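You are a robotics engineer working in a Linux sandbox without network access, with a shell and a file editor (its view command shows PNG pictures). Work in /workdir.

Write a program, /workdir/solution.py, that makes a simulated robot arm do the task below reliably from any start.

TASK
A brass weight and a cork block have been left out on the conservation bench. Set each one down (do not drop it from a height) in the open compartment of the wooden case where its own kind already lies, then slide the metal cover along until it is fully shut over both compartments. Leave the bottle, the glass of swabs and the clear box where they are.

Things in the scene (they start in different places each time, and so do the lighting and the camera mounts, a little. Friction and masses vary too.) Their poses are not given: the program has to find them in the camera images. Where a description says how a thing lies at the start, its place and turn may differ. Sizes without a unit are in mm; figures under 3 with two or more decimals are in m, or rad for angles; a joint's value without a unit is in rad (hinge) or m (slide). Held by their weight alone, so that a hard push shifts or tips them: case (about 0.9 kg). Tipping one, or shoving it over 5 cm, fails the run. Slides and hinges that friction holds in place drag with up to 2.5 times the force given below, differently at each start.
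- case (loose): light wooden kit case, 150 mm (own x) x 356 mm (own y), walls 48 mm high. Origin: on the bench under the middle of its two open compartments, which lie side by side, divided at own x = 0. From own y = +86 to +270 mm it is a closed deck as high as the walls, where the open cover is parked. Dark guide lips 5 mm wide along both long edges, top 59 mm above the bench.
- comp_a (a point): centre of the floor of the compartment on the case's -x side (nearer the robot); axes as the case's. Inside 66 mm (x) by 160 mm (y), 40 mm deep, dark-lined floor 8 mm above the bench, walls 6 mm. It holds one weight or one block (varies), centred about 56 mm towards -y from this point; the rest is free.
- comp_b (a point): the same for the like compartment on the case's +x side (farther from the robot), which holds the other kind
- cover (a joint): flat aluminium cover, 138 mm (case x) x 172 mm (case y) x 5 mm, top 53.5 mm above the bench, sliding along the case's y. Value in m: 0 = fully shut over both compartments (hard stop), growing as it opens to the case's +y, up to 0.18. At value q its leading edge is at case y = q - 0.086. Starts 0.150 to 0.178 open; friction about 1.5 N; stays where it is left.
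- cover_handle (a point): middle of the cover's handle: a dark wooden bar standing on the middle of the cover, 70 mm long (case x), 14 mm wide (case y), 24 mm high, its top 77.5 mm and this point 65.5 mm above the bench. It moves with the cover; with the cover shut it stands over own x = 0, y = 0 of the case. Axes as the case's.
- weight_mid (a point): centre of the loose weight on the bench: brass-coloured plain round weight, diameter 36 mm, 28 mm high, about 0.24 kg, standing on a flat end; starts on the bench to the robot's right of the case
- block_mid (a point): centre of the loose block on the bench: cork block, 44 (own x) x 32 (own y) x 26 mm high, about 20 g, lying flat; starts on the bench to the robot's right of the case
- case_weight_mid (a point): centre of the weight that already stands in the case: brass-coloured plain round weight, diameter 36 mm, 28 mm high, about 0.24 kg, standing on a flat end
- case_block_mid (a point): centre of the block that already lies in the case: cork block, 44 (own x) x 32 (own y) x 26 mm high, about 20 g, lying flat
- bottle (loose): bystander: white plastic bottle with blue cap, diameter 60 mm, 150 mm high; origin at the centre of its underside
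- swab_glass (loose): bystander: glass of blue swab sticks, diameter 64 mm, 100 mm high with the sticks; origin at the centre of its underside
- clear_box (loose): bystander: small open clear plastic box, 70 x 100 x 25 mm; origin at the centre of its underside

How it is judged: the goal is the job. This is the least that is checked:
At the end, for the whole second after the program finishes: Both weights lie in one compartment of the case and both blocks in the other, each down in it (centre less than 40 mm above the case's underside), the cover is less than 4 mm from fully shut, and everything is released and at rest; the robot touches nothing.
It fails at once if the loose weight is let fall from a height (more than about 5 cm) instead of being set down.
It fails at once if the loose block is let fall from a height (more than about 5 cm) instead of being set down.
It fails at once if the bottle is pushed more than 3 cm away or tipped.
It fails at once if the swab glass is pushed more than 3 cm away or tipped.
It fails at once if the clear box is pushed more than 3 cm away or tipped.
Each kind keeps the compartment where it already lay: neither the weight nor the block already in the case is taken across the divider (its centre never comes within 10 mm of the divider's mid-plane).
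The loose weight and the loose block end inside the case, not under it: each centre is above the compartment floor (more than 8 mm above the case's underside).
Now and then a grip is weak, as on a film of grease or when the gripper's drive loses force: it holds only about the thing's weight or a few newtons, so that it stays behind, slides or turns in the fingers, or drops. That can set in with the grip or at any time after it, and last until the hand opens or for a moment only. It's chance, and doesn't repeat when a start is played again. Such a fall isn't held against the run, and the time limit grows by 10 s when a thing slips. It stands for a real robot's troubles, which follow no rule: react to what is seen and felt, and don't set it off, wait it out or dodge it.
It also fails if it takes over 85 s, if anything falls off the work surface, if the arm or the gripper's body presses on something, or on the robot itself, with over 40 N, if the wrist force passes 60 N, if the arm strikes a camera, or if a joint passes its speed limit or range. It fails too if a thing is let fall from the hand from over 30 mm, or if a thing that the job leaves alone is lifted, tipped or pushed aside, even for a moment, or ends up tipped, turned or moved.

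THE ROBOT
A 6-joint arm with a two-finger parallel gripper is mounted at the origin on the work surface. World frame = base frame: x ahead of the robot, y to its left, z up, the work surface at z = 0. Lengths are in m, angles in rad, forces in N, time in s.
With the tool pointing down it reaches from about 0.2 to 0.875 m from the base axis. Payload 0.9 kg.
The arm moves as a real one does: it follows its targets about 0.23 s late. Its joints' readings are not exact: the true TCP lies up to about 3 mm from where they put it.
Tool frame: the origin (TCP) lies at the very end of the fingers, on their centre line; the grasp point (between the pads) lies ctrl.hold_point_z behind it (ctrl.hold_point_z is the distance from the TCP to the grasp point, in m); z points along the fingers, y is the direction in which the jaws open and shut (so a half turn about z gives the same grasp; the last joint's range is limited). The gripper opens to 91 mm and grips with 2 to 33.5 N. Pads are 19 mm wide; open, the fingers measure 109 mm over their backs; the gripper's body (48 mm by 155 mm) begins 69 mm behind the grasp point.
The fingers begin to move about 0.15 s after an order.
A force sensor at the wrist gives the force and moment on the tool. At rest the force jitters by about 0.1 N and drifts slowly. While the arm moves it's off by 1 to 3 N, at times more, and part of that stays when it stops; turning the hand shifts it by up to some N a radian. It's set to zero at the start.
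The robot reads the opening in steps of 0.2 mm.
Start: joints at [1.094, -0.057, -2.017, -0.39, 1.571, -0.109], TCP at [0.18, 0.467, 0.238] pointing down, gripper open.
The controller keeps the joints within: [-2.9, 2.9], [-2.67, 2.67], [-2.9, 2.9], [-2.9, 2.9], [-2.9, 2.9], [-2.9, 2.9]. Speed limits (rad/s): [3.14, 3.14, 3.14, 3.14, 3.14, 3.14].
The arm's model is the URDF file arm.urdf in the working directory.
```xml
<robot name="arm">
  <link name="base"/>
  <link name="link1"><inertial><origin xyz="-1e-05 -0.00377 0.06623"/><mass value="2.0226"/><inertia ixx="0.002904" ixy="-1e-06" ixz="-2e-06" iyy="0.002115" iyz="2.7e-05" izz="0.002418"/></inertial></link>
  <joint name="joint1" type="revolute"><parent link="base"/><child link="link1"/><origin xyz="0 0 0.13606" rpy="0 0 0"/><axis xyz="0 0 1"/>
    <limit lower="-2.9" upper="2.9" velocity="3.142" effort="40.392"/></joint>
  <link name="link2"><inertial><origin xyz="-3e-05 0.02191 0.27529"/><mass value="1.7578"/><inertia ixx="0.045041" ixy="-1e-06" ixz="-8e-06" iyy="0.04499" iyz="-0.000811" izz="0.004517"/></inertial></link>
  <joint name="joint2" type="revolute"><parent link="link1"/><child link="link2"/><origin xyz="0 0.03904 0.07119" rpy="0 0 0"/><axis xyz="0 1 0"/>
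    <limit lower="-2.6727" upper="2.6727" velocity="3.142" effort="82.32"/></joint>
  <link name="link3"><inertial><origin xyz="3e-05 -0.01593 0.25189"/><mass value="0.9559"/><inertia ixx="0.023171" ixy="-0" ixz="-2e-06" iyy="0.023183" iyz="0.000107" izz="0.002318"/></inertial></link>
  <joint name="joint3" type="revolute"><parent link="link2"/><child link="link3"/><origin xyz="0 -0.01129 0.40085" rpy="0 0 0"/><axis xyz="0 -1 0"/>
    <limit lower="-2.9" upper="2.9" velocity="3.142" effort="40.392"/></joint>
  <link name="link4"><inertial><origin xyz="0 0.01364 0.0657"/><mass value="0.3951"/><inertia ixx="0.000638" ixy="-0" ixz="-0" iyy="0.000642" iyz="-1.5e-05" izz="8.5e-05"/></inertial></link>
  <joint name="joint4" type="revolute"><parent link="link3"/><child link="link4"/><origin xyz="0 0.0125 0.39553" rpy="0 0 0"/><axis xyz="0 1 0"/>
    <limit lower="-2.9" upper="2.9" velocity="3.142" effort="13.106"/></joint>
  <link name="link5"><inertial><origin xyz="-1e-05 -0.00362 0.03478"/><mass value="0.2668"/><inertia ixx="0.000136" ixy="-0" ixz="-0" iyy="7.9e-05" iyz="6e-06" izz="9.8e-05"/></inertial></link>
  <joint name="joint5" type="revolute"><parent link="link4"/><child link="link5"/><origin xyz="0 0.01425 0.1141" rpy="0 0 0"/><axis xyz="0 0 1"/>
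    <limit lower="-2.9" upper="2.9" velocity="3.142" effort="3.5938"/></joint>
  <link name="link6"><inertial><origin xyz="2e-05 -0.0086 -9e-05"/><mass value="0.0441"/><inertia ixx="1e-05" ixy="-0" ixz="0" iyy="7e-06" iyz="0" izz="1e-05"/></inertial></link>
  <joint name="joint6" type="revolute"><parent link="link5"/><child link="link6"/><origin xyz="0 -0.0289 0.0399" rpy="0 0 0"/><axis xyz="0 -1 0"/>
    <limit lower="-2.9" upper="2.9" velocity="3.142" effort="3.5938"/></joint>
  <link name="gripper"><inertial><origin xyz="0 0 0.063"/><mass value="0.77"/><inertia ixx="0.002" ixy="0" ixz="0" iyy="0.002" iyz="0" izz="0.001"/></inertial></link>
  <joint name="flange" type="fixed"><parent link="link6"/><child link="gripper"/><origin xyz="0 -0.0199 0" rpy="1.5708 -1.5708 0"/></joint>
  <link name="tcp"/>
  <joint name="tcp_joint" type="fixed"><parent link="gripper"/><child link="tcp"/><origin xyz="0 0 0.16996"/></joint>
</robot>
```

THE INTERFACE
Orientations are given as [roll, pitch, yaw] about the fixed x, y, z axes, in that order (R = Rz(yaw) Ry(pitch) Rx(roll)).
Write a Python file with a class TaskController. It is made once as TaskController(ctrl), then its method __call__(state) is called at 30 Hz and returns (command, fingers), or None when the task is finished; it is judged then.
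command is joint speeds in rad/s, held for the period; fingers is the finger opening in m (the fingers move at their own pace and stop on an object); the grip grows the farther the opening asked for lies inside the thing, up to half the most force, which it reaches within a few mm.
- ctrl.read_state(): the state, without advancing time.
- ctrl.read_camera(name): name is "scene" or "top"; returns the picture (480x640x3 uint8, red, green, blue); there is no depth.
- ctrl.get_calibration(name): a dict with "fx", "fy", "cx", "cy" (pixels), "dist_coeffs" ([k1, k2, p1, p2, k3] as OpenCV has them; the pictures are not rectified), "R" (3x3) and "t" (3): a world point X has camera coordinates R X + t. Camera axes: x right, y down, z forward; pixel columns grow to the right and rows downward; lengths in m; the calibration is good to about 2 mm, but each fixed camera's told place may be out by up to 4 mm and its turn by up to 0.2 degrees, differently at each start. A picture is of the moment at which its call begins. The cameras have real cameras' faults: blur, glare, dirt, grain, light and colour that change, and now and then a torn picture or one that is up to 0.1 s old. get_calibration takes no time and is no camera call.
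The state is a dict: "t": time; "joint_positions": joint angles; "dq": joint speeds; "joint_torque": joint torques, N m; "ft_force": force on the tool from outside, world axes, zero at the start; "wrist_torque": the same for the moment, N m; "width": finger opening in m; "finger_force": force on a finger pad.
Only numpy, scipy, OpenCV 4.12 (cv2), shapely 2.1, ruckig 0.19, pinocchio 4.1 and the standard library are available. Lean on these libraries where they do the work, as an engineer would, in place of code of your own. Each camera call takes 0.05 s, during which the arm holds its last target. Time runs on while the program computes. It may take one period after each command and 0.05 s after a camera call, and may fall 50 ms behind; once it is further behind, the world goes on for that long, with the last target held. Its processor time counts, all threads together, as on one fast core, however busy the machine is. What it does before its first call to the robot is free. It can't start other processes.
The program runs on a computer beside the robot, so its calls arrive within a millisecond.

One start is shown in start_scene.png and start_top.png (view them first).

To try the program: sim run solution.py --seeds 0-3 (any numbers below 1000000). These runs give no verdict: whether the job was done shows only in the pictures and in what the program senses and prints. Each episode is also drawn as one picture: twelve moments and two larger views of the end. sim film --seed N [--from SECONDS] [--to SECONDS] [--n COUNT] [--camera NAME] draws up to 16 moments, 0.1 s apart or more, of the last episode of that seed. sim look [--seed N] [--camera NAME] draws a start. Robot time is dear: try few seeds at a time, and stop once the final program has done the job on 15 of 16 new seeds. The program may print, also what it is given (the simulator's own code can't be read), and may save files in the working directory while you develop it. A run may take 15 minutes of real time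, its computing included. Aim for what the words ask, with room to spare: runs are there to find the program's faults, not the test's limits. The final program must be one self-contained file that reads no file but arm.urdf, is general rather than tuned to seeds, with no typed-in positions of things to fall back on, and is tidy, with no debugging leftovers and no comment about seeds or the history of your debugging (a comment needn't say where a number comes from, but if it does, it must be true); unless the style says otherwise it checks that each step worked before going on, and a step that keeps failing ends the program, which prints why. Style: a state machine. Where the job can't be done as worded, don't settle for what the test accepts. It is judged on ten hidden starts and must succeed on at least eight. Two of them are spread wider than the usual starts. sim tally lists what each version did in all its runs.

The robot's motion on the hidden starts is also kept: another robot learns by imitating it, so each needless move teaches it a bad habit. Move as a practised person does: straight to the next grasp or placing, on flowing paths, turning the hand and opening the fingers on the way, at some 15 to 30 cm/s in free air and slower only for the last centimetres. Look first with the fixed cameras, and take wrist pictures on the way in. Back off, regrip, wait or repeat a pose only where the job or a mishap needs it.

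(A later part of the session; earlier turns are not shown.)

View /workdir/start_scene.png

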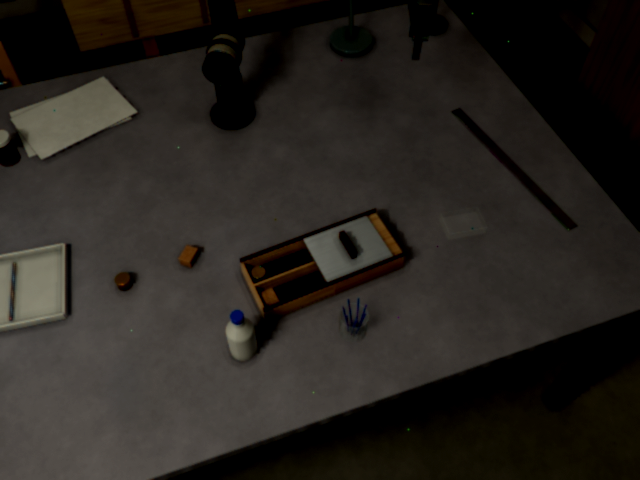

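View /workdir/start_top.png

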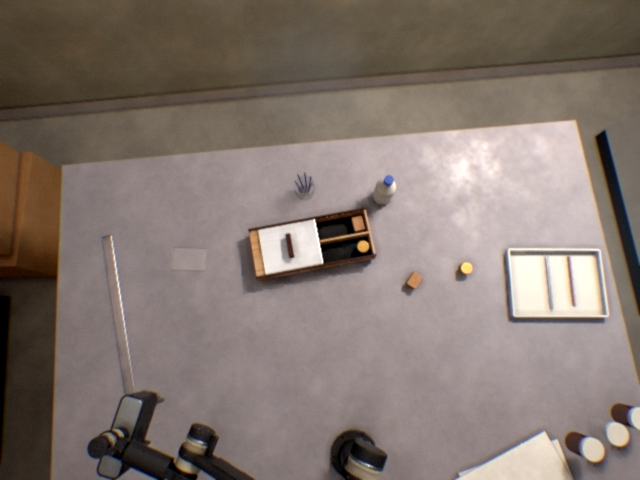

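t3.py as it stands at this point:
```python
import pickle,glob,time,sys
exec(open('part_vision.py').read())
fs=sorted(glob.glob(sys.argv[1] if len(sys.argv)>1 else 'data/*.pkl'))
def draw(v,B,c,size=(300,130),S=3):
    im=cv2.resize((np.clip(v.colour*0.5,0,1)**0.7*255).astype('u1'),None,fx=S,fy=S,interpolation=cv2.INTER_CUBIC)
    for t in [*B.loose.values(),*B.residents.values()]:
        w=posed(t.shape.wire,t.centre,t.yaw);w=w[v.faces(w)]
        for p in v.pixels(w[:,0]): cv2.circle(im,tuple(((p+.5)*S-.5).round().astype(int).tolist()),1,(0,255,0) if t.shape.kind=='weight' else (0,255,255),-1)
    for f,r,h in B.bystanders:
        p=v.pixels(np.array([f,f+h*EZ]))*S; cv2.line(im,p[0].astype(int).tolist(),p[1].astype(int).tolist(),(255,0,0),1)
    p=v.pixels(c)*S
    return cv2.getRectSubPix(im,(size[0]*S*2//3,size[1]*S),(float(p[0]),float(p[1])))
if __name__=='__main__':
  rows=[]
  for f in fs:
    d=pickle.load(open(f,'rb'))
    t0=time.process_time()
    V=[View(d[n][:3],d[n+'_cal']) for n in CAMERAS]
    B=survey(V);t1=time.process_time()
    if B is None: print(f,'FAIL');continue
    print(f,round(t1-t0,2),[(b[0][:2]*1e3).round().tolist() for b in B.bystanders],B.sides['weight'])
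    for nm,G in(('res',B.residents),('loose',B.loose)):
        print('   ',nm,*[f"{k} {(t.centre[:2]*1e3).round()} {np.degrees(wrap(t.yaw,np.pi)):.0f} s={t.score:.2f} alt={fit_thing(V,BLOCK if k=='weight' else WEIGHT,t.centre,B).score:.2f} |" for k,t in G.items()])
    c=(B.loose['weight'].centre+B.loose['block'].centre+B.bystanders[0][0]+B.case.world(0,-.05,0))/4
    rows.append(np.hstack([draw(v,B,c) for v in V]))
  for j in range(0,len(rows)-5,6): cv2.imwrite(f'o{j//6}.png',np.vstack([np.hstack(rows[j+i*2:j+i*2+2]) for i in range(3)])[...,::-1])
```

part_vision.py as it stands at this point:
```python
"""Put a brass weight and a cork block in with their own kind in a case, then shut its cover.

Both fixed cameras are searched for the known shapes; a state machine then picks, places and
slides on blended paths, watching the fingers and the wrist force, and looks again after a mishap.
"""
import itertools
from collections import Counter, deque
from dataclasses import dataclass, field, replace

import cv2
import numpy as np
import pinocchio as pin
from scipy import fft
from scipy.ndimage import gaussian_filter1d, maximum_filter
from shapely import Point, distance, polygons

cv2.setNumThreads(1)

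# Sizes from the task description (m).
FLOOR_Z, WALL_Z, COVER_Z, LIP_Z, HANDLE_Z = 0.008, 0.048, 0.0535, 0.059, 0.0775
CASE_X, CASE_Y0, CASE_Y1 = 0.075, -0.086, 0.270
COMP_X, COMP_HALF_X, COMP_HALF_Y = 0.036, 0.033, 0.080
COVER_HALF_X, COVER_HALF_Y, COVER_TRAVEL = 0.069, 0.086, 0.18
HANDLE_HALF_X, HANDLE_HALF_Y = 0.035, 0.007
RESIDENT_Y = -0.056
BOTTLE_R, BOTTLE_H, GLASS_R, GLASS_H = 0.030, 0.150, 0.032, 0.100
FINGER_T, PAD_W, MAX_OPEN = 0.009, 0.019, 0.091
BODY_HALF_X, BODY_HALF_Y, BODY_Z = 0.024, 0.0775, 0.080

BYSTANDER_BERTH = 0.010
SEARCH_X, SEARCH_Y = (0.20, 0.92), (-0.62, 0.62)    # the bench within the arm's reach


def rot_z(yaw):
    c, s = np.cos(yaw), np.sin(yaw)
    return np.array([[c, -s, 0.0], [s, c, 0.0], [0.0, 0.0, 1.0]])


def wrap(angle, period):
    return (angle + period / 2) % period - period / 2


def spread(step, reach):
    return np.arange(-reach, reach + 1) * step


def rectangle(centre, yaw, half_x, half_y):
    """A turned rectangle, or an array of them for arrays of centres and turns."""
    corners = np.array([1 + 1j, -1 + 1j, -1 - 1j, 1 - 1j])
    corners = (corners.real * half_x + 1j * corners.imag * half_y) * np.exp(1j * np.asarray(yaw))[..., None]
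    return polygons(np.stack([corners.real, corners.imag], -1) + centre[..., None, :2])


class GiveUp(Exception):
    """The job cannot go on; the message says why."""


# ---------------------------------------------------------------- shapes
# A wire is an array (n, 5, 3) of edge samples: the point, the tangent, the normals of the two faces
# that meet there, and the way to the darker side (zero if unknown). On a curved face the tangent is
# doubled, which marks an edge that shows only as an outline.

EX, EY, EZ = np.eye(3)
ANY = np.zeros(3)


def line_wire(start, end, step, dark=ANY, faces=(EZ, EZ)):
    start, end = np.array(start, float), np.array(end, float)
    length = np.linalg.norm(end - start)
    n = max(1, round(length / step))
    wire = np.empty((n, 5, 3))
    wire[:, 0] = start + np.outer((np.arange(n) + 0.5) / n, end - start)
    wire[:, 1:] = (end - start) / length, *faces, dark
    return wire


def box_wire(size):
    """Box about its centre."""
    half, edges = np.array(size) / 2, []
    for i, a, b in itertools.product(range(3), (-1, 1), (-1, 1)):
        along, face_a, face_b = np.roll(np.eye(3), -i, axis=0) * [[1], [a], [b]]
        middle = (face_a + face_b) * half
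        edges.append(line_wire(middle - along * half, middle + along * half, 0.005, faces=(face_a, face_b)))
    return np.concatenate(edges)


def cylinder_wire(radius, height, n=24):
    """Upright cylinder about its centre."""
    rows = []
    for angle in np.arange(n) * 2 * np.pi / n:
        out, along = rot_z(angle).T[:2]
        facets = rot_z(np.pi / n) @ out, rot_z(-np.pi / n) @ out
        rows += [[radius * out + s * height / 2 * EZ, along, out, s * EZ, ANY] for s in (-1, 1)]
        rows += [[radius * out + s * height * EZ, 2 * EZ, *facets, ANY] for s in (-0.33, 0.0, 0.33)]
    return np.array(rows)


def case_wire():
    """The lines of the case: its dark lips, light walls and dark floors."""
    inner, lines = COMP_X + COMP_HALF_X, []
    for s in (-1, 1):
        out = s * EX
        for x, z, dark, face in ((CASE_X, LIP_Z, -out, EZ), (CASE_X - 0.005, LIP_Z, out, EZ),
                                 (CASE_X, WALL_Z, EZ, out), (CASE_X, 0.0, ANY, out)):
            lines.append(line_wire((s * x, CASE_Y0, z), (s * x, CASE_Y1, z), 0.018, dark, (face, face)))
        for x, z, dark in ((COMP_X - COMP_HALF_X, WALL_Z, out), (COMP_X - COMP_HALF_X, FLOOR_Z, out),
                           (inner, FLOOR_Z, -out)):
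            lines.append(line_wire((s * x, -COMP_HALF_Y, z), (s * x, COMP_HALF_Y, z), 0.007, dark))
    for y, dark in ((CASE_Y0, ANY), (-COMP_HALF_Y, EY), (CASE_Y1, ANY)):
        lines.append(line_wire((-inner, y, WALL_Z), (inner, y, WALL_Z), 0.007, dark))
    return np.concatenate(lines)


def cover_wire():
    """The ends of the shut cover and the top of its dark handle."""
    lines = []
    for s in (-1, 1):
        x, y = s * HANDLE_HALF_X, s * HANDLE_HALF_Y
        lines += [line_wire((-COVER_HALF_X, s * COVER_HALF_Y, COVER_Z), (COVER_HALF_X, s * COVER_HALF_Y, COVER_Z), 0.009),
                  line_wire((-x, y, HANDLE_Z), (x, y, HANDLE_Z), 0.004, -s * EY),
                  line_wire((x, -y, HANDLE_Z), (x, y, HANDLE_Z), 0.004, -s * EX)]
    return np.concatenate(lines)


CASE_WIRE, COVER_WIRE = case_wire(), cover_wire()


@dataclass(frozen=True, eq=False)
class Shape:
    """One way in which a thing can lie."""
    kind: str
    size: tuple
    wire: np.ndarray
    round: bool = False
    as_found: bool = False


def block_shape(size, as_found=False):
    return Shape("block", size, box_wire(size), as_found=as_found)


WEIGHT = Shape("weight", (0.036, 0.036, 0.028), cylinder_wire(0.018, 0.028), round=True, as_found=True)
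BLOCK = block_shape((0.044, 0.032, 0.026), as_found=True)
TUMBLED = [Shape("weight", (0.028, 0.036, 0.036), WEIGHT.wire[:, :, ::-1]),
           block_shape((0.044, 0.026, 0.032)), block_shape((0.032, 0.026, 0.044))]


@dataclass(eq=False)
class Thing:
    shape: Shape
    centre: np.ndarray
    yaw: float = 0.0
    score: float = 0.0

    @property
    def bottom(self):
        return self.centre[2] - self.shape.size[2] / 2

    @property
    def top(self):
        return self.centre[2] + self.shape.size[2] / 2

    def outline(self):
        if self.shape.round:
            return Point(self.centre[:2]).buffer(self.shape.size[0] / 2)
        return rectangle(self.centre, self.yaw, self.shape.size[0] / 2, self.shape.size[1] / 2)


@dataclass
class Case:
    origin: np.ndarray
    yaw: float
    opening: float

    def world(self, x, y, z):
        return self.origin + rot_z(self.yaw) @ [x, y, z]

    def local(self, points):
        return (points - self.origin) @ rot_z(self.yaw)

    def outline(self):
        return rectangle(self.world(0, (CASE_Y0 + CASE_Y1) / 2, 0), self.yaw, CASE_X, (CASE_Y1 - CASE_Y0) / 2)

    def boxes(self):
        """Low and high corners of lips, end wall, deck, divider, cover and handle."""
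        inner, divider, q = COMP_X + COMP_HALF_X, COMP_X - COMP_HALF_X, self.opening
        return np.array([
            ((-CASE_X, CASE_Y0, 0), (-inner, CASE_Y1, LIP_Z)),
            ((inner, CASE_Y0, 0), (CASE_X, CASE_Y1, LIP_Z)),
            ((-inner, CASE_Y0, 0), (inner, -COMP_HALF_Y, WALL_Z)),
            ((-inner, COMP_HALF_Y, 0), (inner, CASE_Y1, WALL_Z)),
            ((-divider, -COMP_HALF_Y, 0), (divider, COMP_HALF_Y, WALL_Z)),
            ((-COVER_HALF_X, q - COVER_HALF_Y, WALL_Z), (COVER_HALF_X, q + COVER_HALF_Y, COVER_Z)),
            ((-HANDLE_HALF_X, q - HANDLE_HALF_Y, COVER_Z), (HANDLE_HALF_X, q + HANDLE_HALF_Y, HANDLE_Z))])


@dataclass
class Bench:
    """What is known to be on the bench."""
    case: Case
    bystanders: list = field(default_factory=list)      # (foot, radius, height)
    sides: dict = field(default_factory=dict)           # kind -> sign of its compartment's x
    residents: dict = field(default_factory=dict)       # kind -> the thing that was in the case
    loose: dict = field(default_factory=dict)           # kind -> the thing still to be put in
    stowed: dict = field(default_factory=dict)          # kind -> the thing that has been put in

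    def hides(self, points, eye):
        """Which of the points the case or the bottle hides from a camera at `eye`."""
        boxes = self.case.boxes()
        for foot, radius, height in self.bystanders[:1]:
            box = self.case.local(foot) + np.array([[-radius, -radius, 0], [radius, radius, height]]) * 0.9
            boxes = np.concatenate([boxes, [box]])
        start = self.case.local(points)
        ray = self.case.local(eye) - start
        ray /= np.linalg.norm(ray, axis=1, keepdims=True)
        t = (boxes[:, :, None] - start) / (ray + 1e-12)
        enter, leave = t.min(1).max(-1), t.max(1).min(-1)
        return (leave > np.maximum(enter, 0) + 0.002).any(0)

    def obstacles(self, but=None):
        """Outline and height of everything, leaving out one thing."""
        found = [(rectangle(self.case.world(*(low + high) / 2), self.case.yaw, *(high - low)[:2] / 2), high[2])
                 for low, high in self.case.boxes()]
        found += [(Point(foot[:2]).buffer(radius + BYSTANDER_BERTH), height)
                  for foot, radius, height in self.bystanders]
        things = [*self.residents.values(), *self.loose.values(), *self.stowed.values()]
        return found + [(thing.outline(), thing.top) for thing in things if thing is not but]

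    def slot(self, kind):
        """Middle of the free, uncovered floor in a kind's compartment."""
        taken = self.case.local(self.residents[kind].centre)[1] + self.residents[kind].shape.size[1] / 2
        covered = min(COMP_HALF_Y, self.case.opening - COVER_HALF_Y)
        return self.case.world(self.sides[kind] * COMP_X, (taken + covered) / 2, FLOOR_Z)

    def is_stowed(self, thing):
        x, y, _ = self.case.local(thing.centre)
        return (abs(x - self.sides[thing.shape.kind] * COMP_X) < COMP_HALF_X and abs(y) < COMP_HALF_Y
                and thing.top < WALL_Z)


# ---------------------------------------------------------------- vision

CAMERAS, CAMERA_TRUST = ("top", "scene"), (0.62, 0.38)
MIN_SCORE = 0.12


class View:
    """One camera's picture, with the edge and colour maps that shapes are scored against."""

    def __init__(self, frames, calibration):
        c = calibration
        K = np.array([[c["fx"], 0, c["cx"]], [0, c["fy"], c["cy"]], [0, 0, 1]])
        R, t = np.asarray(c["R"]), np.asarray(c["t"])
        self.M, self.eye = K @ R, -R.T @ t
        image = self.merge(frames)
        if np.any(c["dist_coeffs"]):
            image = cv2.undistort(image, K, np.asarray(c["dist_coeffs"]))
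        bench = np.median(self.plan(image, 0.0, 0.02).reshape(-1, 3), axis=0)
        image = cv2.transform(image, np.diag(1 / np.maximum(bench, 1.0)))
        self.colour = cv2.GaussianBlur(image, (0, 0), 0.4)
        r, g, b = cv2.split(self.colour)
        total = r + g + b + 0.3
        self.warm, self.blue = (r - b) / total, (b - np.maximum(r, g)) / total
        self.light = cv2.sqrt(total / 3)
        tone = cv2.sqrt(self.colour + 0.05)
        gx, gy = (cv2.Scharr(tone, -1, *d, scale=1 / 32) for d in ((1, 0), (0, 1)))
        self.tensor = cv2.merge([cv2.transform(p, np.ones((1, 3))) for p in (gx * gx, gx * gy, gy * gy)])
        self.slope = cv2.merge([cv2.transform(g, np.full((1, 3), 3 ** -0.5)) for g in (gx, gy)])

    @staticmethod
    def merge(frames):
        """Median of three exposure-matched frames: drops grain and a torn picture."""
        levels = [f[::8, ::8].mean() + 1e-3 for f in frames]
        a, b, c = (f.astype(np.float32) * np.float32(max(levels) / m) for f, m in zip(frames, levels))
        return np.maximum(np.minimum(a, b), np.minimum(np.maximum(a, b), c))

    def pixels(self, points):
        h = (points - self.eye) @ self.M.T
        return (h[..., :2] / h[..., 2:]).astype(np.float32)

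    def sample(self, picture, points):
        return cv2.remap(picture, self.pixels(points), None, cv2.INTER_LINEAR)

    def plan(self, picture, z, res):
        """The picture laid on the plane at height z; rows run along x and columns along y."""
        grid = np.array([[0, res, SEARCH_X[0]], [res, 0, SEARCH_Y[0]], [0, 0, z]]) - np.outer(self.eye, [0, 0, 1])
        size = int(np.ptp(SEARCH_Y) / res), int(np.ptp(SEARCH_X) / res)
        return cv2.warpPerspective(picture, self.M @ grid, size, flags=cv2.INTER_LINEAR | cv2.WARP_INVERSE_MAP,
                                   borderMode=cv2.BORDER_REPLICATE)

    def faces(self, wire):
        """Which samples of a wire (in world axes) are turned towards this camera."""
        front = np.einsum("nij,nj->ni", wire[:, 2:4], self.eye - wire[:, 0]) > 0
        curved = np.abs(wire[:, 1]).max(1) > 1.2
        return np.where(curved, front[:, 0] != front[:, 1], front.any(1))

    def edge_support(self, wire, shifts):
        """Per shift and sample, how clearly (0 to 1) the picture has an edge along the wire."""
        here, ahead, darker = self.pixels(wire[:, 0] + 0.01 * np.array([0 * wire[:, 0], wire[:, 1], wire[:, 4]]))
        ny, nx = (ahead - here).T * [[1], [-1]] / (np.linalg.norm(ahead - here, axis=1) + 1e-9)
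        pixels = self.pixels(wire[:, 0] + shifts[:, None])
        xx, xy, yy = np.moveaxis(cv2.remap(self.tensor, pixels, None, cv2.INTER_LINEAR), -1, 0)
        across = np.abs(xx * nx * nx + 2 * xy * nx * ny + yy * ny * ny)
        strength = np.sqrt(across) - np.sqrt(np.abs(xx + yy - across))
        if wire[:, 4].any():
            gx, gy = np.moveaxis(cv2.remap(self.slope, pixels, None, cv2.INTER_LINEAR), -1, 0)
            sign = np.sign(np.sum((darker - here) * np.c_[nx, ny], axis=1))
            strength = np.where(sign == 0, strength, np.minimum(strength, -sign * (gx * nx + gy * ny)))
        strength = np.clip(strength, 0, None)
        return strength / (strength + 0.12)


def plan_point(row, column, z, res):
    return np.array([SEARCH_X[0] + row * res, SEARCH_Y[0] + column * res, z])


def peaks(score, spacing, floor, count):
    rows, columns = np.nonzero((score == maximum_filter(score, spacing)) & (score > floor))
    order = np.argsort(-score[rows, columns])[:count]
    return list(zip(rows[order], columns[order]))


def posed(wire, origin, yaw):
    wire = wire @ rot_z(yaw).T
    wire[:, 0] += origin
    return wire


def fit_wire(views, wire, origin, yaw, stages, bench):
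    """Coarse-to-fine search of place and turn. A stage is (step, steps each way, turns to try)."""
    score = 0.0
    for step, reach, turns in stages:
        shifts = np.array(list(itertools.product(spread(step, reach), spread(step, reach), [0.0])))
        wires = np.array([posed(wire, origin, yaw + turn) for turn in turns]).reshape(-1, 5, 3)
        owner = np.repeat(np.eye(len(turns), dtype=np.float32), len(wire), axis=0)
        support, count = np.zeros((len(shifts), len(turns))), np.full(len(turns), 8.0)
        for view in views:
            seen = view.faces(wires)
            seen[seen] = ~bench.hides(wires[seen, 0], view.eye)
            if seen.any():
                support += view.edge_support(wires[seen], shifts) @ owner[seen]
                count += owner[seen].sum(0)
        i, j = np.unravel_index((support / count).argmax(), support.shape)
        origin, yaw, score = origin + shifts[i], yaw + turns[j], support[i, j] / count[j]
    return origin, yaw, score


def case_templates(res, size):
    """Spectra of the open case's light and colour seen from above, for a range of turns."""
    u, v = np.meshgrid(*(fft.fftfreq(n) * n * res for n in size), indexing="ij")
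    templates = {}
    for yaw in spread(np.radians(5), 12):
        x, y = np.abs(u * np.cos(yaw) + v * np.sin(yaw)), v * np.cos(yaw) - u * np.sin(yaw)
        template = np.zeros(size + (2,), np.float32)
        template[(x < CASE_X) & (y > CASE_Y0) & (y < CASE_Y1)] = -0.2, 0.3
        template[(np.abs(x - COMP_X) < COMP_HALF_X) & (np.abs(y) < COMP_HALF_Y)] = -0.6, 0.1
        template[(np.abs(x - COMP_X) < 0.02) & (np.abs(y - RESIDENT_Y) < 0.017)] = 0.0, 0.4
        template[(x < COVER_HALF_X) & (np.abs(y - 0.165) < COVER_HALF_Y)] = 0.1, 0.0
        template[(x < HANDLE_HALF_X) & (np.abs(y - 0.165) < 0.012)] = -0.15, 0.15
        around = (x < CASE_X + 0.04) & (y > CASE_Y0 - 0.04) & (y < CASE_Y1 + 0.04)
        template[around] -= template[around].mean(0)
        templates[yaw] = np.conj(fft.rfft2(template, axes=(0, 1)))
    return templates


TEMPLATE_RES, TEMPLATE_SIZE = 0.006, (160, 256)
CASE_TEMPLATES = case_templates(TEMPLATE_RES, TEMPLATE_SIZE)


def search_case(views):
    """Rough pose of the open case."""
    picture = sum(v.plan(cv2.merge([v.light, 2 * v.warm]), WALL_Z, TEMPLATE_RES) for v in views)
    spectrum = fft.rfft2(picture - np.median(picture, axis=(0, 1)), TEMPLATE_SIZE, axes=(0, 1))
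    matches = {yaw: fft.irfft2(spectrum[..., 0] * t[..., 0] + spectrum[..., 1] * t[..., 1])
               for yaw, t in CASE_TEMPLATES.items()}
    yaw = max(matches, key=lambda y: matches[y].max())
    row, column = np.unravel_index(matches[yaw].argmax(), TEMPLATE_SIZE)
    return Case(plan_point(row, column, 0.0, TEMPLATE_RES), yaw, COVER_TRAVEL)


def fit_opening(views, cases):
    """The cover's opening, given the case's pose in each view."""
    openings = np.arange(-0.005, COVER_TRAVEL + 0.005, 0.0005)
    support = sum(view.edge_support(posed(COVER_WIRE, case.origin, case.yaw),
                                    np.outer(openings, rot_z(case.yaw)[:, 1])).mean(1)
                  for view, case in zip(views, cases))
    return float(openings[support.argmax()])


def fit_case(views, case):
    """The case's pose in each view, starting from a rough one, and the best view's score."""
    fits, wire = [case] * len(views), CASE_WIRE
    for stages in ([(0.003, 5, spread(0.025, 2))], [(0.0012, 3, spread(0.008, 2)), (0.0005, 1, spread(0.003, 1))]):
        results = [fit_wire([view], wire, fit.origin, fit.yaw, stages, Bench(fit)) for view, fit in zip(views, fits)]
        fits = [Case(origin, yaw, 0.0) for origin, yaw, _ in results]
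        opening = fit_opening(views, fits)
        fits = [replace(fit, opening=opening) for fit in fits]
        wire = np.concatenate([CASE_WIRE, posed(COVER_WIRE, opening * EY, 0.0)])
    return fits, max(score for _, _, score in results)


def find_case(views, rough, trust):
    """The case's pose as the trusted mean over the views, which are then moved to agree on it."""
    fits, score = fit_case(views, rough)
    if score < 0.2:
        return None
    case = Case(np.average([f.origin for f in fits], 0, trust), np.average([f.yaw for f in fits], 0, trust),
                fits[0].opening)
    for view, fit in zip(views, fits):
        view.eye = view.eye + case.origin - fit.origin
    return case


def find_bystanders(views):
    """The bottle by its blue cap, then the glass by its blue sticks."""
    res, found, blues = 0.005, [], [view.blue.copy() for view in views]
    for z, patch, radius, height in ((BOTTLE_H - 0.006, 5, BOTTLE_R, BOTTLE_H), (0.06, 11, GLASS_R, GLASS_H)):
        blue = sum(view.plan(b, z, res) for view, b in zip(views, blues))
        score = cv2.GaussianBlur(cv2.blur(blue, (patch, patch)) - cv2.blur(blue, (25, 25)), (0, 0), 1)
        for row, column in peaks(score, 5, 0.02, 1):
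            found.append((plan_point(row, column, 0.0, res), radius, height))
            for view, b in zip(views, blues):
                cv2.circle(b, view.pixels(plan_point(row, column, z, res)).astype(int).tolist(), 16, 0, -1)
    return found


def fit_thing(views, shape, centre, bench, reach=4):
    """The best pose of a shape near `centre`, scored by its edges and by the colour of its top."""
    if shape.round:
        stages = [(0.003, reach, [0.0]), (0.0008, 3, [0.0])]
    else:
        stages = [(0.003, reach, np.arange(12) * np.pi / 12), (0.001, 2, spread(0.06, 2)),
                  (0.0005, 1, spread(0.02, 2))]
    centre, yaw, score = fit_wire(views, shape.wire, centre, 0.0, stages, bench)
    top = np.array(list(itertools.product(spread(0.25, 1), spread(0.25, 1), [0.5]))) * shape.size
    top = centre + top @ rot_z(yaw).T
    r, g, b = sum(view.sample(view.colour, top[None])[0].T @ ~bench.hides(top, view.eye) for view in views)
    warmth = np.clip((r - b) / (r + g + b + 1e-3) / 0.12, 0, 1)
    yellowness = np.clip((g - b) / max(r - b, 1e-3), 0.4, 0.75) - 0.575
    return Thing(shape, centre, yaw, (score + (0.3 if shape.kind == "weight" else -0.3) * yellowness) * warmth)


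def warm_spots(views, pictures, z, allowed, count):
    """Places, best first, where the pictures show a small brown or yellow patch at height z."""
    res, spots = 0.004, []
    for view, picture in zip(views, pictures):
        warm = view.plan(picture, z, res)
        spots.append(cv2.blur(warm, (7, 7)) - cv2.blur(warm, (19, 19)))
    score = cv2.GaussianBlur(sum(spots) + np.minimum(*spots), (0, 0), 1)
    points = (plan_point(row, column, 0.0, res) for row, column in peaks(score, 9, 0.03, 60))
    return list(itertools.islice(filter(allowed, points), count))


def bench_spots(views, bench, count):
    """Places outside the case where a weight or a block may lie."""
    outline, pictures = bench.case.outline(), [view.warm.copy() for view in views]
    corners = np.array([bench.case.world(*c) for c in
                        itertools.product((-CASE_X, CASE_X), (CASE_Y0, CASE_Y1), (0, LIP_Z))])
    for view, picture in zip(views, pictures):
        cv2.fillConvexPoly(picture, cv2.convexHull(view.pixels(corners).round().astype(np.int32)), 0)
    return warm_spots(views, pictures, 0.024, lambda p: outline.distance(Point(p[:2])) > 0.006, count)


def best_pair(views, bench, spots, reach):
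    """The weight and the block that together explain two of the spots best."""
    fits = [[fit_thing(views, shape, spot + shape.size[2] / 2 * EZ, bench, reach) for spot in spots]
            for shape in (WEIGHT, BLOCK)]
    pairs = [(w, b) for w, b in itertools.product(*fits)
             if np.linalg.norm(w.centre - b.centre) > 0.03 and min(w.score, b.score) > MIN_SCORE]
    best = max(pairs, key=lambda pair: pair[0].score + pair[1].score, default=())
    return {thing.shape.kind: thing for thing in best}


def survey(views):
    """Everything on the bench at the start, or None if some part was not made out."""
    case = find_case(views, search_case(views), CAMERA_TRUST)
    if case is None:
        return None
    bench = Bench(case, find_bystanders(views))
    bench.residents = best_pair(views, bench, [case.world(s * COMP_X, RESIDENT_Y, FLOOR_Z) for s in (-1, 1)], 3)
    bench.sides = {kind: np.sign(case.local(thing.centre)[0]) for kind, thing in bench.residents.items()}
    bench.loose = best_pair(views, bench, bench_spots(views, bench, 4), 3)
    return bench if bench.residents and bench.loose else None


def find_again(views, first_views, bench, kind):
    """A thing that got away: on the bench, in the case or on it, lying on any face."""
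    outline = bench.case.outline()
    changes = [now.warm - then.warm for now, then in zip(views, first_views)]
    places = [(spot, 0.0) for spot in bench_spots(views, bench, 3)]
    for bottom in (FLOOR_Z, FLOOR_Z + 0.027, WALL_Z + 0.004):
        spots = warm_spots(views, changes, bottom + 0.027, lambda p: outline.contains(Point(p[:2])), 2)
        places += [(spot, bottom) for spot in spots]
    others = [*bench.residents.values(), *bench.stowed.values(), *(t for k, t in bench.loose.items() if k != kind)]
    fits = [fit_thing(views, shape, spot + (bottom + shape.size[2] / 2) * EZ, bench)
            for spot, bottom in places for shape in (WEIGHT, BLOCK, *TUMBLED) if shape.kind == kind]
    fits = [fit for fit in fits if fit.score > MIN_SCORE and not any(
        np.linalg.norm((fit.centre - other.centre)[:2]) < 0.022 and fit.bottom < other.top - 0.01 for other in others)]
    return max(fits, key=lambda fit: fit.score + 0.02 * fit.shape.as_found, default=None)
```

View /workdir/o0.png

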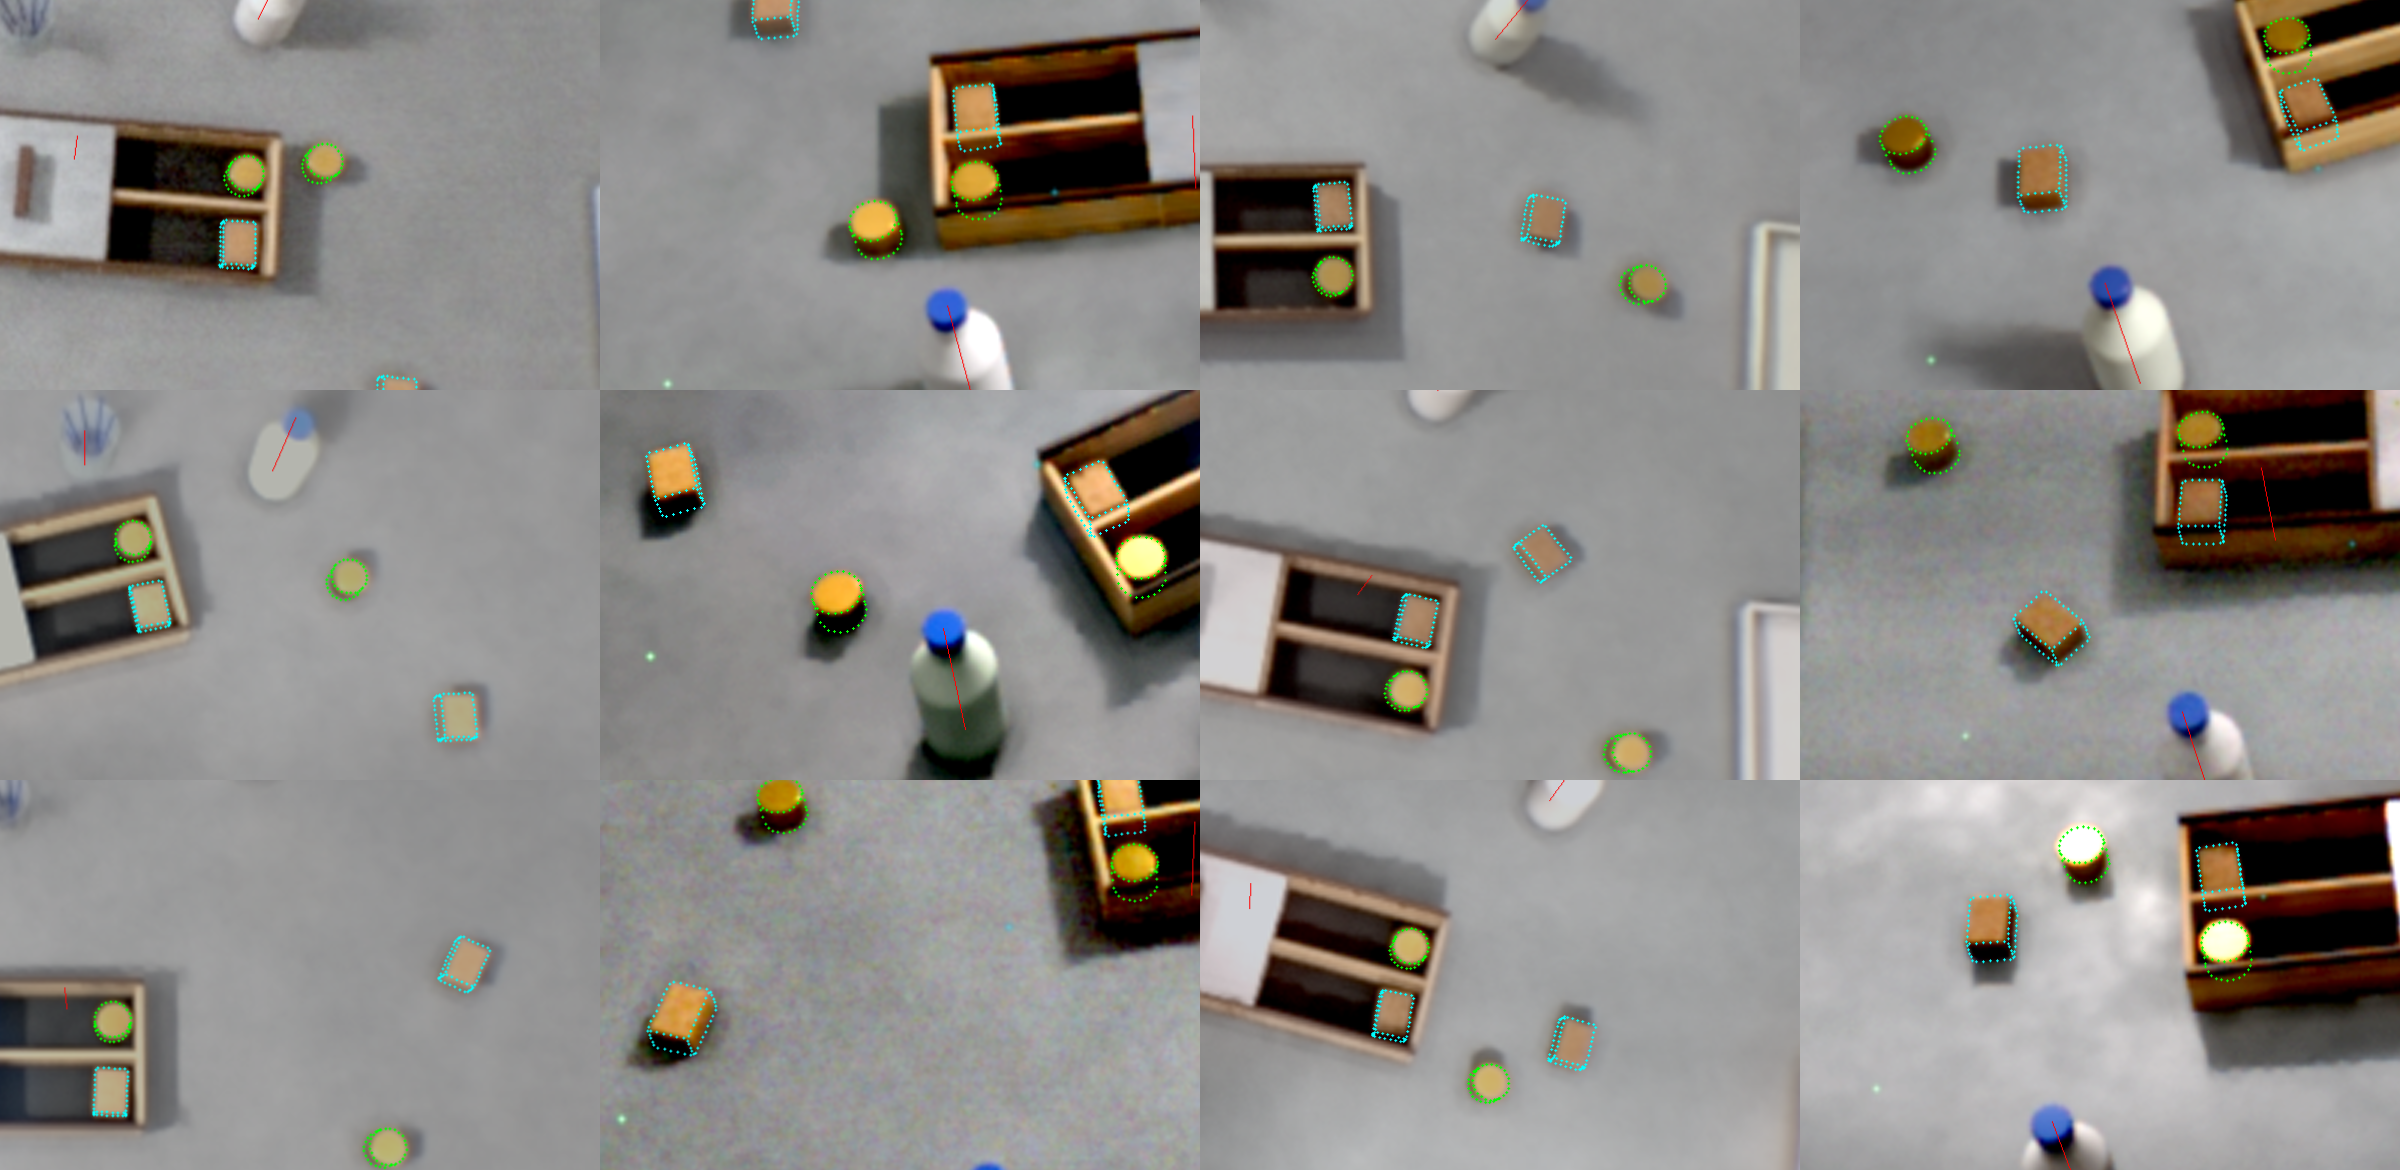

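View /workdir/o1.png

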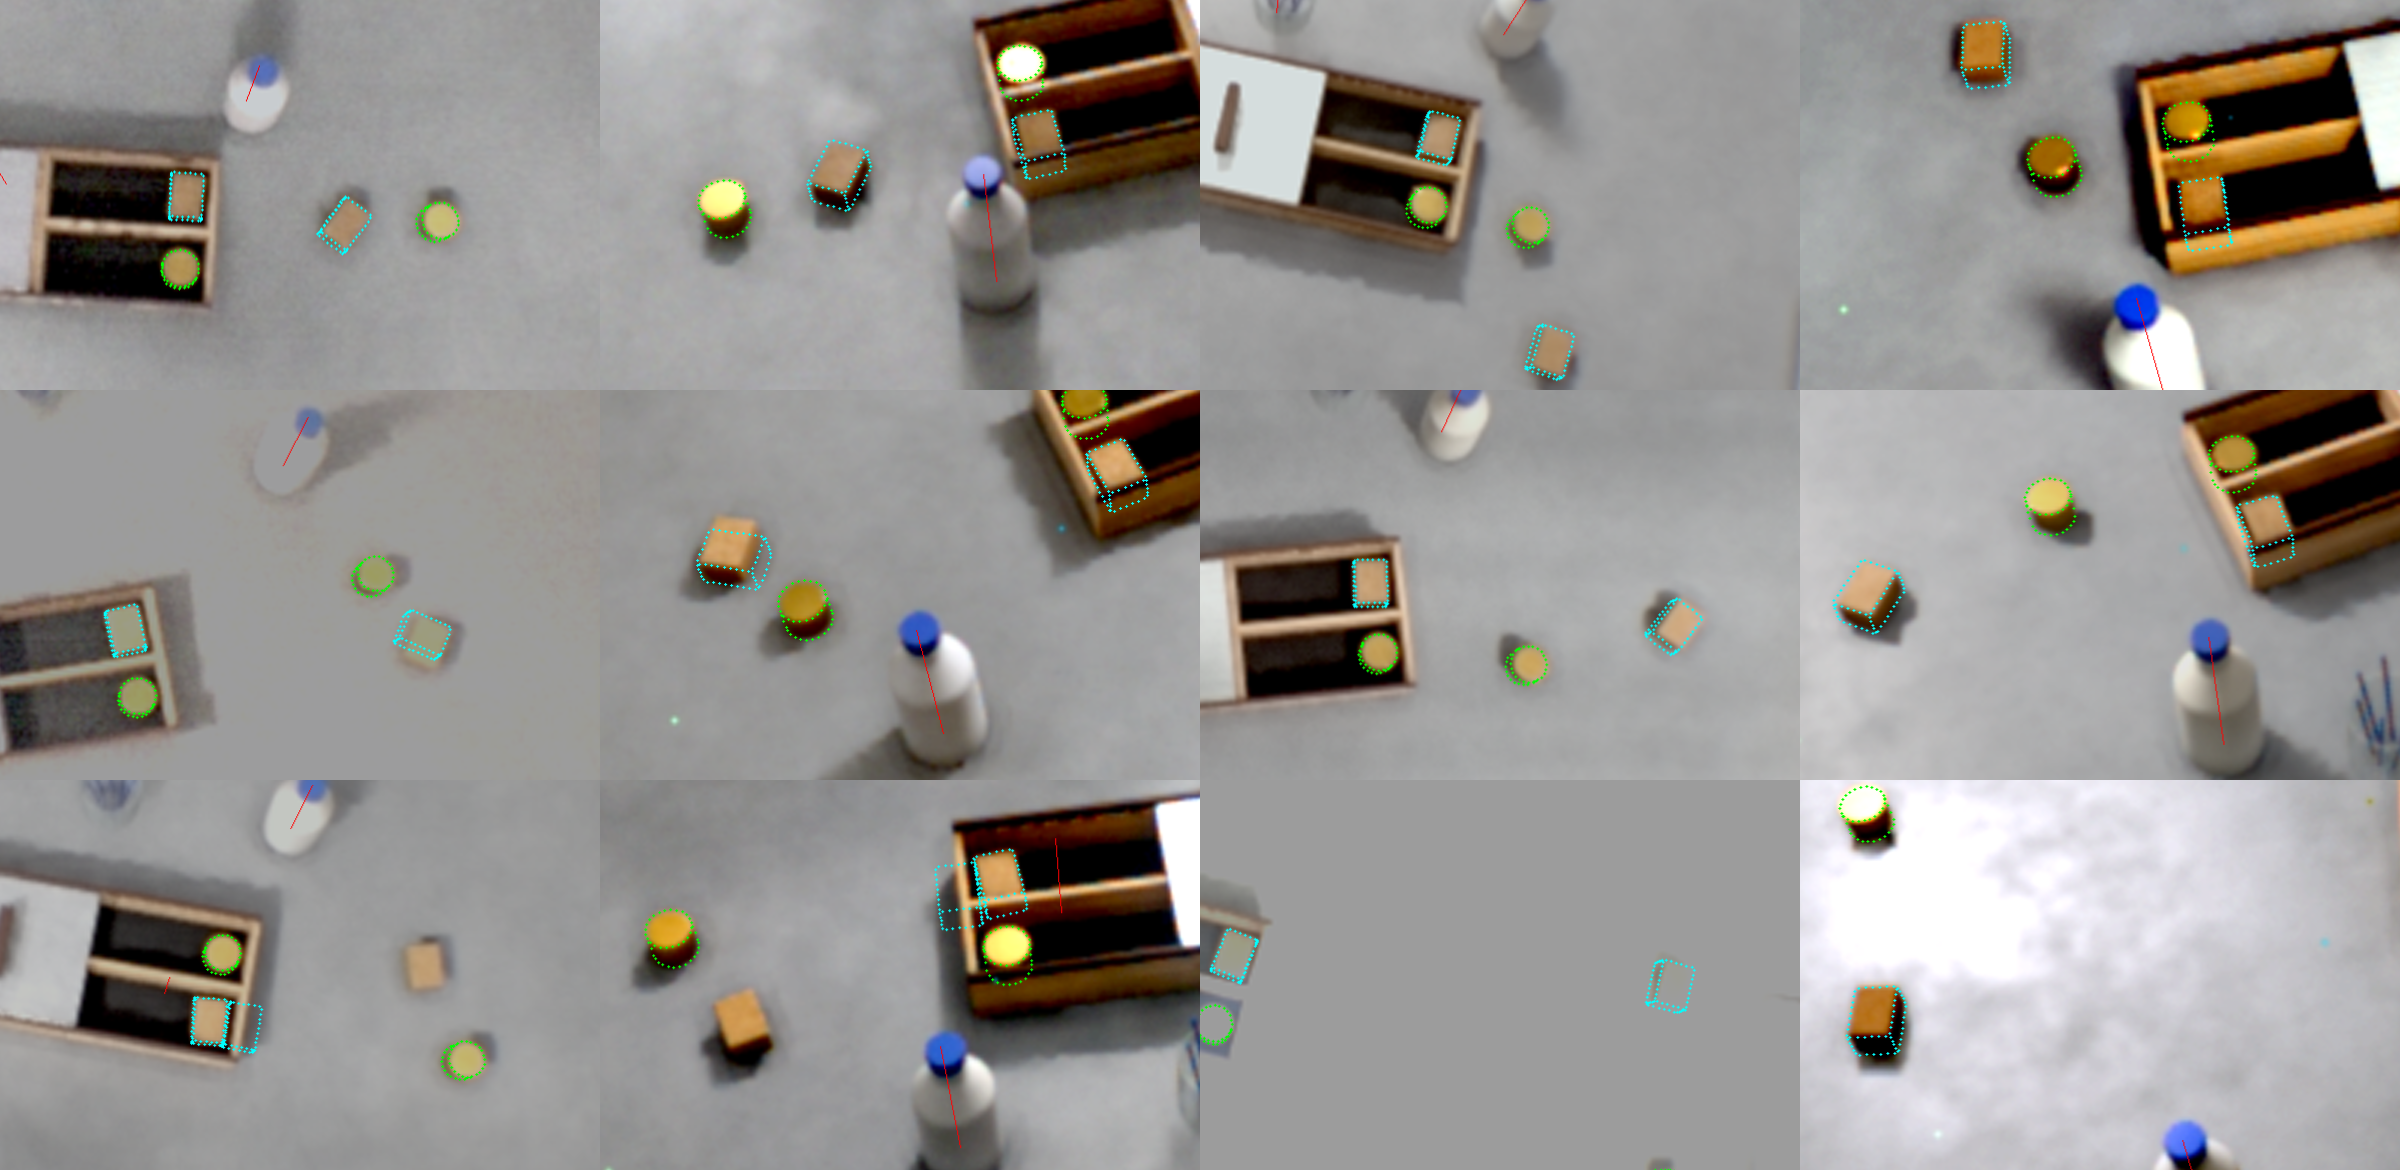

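```bash
cd /workdir; python3 - <<'E'
s=open('part_vision.py').read()
a=s.index('    @staticmethod\n    def merge');b=s.index('    def pixels')
s=s[:a]+s[b:]
s=s.replace('image = self.merge(frames)','image = np.mean(frames, axis=0, dtype=np.float32)')
s=s.replace('[view.blue.copy() for view in views]','[np.maximum(view.blue - 0.02, 0) for view in views]').replace('peaks(score, 5, 0.02, 1)','peaks(score, 5, 0.01, 1)')
s=s.replace('[(0.003, 5, spread(0.025, 2))], [(0.0012, 3, spread(0.008, 2)), (0.0005, 1, spread(0.003, 1))]','[(0.0025, 6, spread(0.02, 3))], [(0.0015, 4, spread(0.009, 2)), (0.0005, 2, spread(0.003, 1))]')
s=s.replace('warm_spots(views, pictures, 0.024, lambda p: outline.distance(Point(p[:2])) > 0.006, count)','warm_spots(views, pictures, 0.02, lambda p: outline.distance(Point(p[:2])) > 0.012, count)')
s=s.replace('''    points = (plan_point(row, column, 0.0, res) for row, column in peaks(score, 9, 0.03, 60))
    return list(itertools.islice(filter(allowed, points), count))''','''    found = [(score[peak], plan_point(*peak, 0.0, res)) for peak in peaks(score, 9, 0.03, 60)]
    found = [(strength, point) for strength, point in found if allowed(point)][:count]
    return [point for strength, point in found if strength > 0.2 * found[0][0]]''')
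s=s.replace('''    return Thing(shape, centre, yaw, (score + (0.3 if shape.kind == "weight" else -0.3) * yellowness) * warmth)''','''    thing = Thing(shape, centre, yaw, (score + (0.3 if shape.kind == "weight" else -0.3) * yellowness) * warmth)
    if thing.bottom < FLOOR_Z / 2 and bench.case.outline().intersects(thing.outline().buffer(-0.005)):
        thing.score = 0.0
    return thing''')
s=s.replace('bench_spots(views, bench, 4), 3)','bench_spots(views, bench, 4), 5)').replace('bench, reach=4):','bench, reach=5):')
open('part_vision.py','w').write(s)
t=open('t3.py').read()
t=t.replace("    c=(B.loose","    print('      dv',*[((fit_thing(V[:1],t.shape,t.centre,B,3).centre-fit_thing(V[1:],t.shape,t.centre,B,3).centre)[:2]*1e3).round() for t in B.loose.values()],len(bench_spots(V,B,4)))\n    c=(B.loose")
open('t3.py','w').write(t)
E
export OMP_NUM_THREADS=1 OPENBLAS_NUM_THREADS=1; python3 t3.py | grep -v res
```

```text
data/000.pkl 1.43 [[755.0, -205.0], [765.0, 50.0]] 1.0
    loose weight [ 590. -246.] 0 s=0.48 alt=0.25 | block [ 344. -286.] -13 s=0.33 alt=0.18 |
      dv [ 0. -3.] [-2. -1.] 2
data/001.pkl 0.78 [[730.0, -275.0], [790.0, 55.0]] -1.0
    loose weight [ 474. -413.] 0 s=0.45 alt=0.25 | block [ 537. -314.] -12 s=0.33 alt=0.19 |
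      dv [ 2. -2.] [-3.  3.] 2
data/002.pkl 0.56 [[765.0, -180.0], [795.0, 20.0]] 1.0
    loose weight [ 645. -245.] 0 s=0.43 alt=0.22 | block [ 498. -341.] -1 s=0.36 alt=0.26 |
      dv [-1. -3.] [ 0. -3.] 2
data/003.pkl 0.63 [[770.0, -235.0], [800.0, 105.0]] -1.0
    loose weight [ 390. -396.] 0 s=0.42 alt=0.24 | block [ 592. -329.] 33 s=0.37 alt=0.21 |
      dv [-1.  2.] [-2.  2.] 2
data/004.pkl 0.58 [[860.0, -165.0], [810.0, 110.0]] 1.0
    loose weight [ 422. -241.] 0 s=0.48 alt=0.24 | block [ 600. -349.] -31 s=0.33 alt=0.22 |
      dv [-1.  0.] [-5.  2.] 3
data/005.pkl 0.56 [[785.0, -260.0], [820.0, 100.0]] 1.0
    loose weight [ 477. -203.] 0 s=0.55 alt=0.29 | block [ 525. -286.] -13 s=0.43 alt=0.25 |
      dv [0. 2.] [-2.  6.] 2
data/006.pkl 0.62 [[645.0, -80.0], [780.0, 85.0]] -1.0
    loose weight [ 521. -263.] 0 s=0.54 alt=0.25 | block [ 516. -170.] -37 s=0.34 alt=0.23 |
      dv [ 1. -2.] [-4. -3.] 3
data/007.pkl 0.47 [[790.0, -215.0], [790.0, 30.0]] -1.0
    loose weight [ 580. -241.] 0 s=0.47 alt=0.28 | block [ 457. -270.] -14 s=0.36 alt=0.25 |
      dv [ 2. -1.] [ 5. -1.] 3
data/008.pkl 0.49 [[730.0, -200.0], [820.0, 65.0]] -1.0
    loose weight [ 603. -279.] 0 s=0.44 alt=0.19 | block [ 531. -324.] -27 s=0.25 alt=0.21 |
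      dv [-1.  1.] [-4.  1.] 4
data/009.pkl 0.4 [[735.0, -115.0], [780.0, 5.0]] -1.0
    loose weight [ 491. -195.] 0 s=0.45 alt=0.23 | block [ 536. -347.] -36 s=0.39 alt=0.26 |
      dv [1. 1.] [-2.  0.] 2
data/010.pkl 0.52 [[740.0, -145.0], [760.0, 50.0]] 1.0
    loose weight [ 493. -318.] 0 s=0.45 alt=0.21 | block [ 589. -278.] 5 s=0.33 alt=0.23 |
      dv [-2.  0.] [-2.  1.] 2
data/011.pkl 0.68 [[785.0, -220.0], [915.0, 130.0]] -1.0
    loose weight [ 343. -424.] 0 s=0.43 alt=0.27 | block [ 545. -434.] -13 s=0.36 alt=0.19 |
      dv [-1. -1.] [-2. -1.] 4
```

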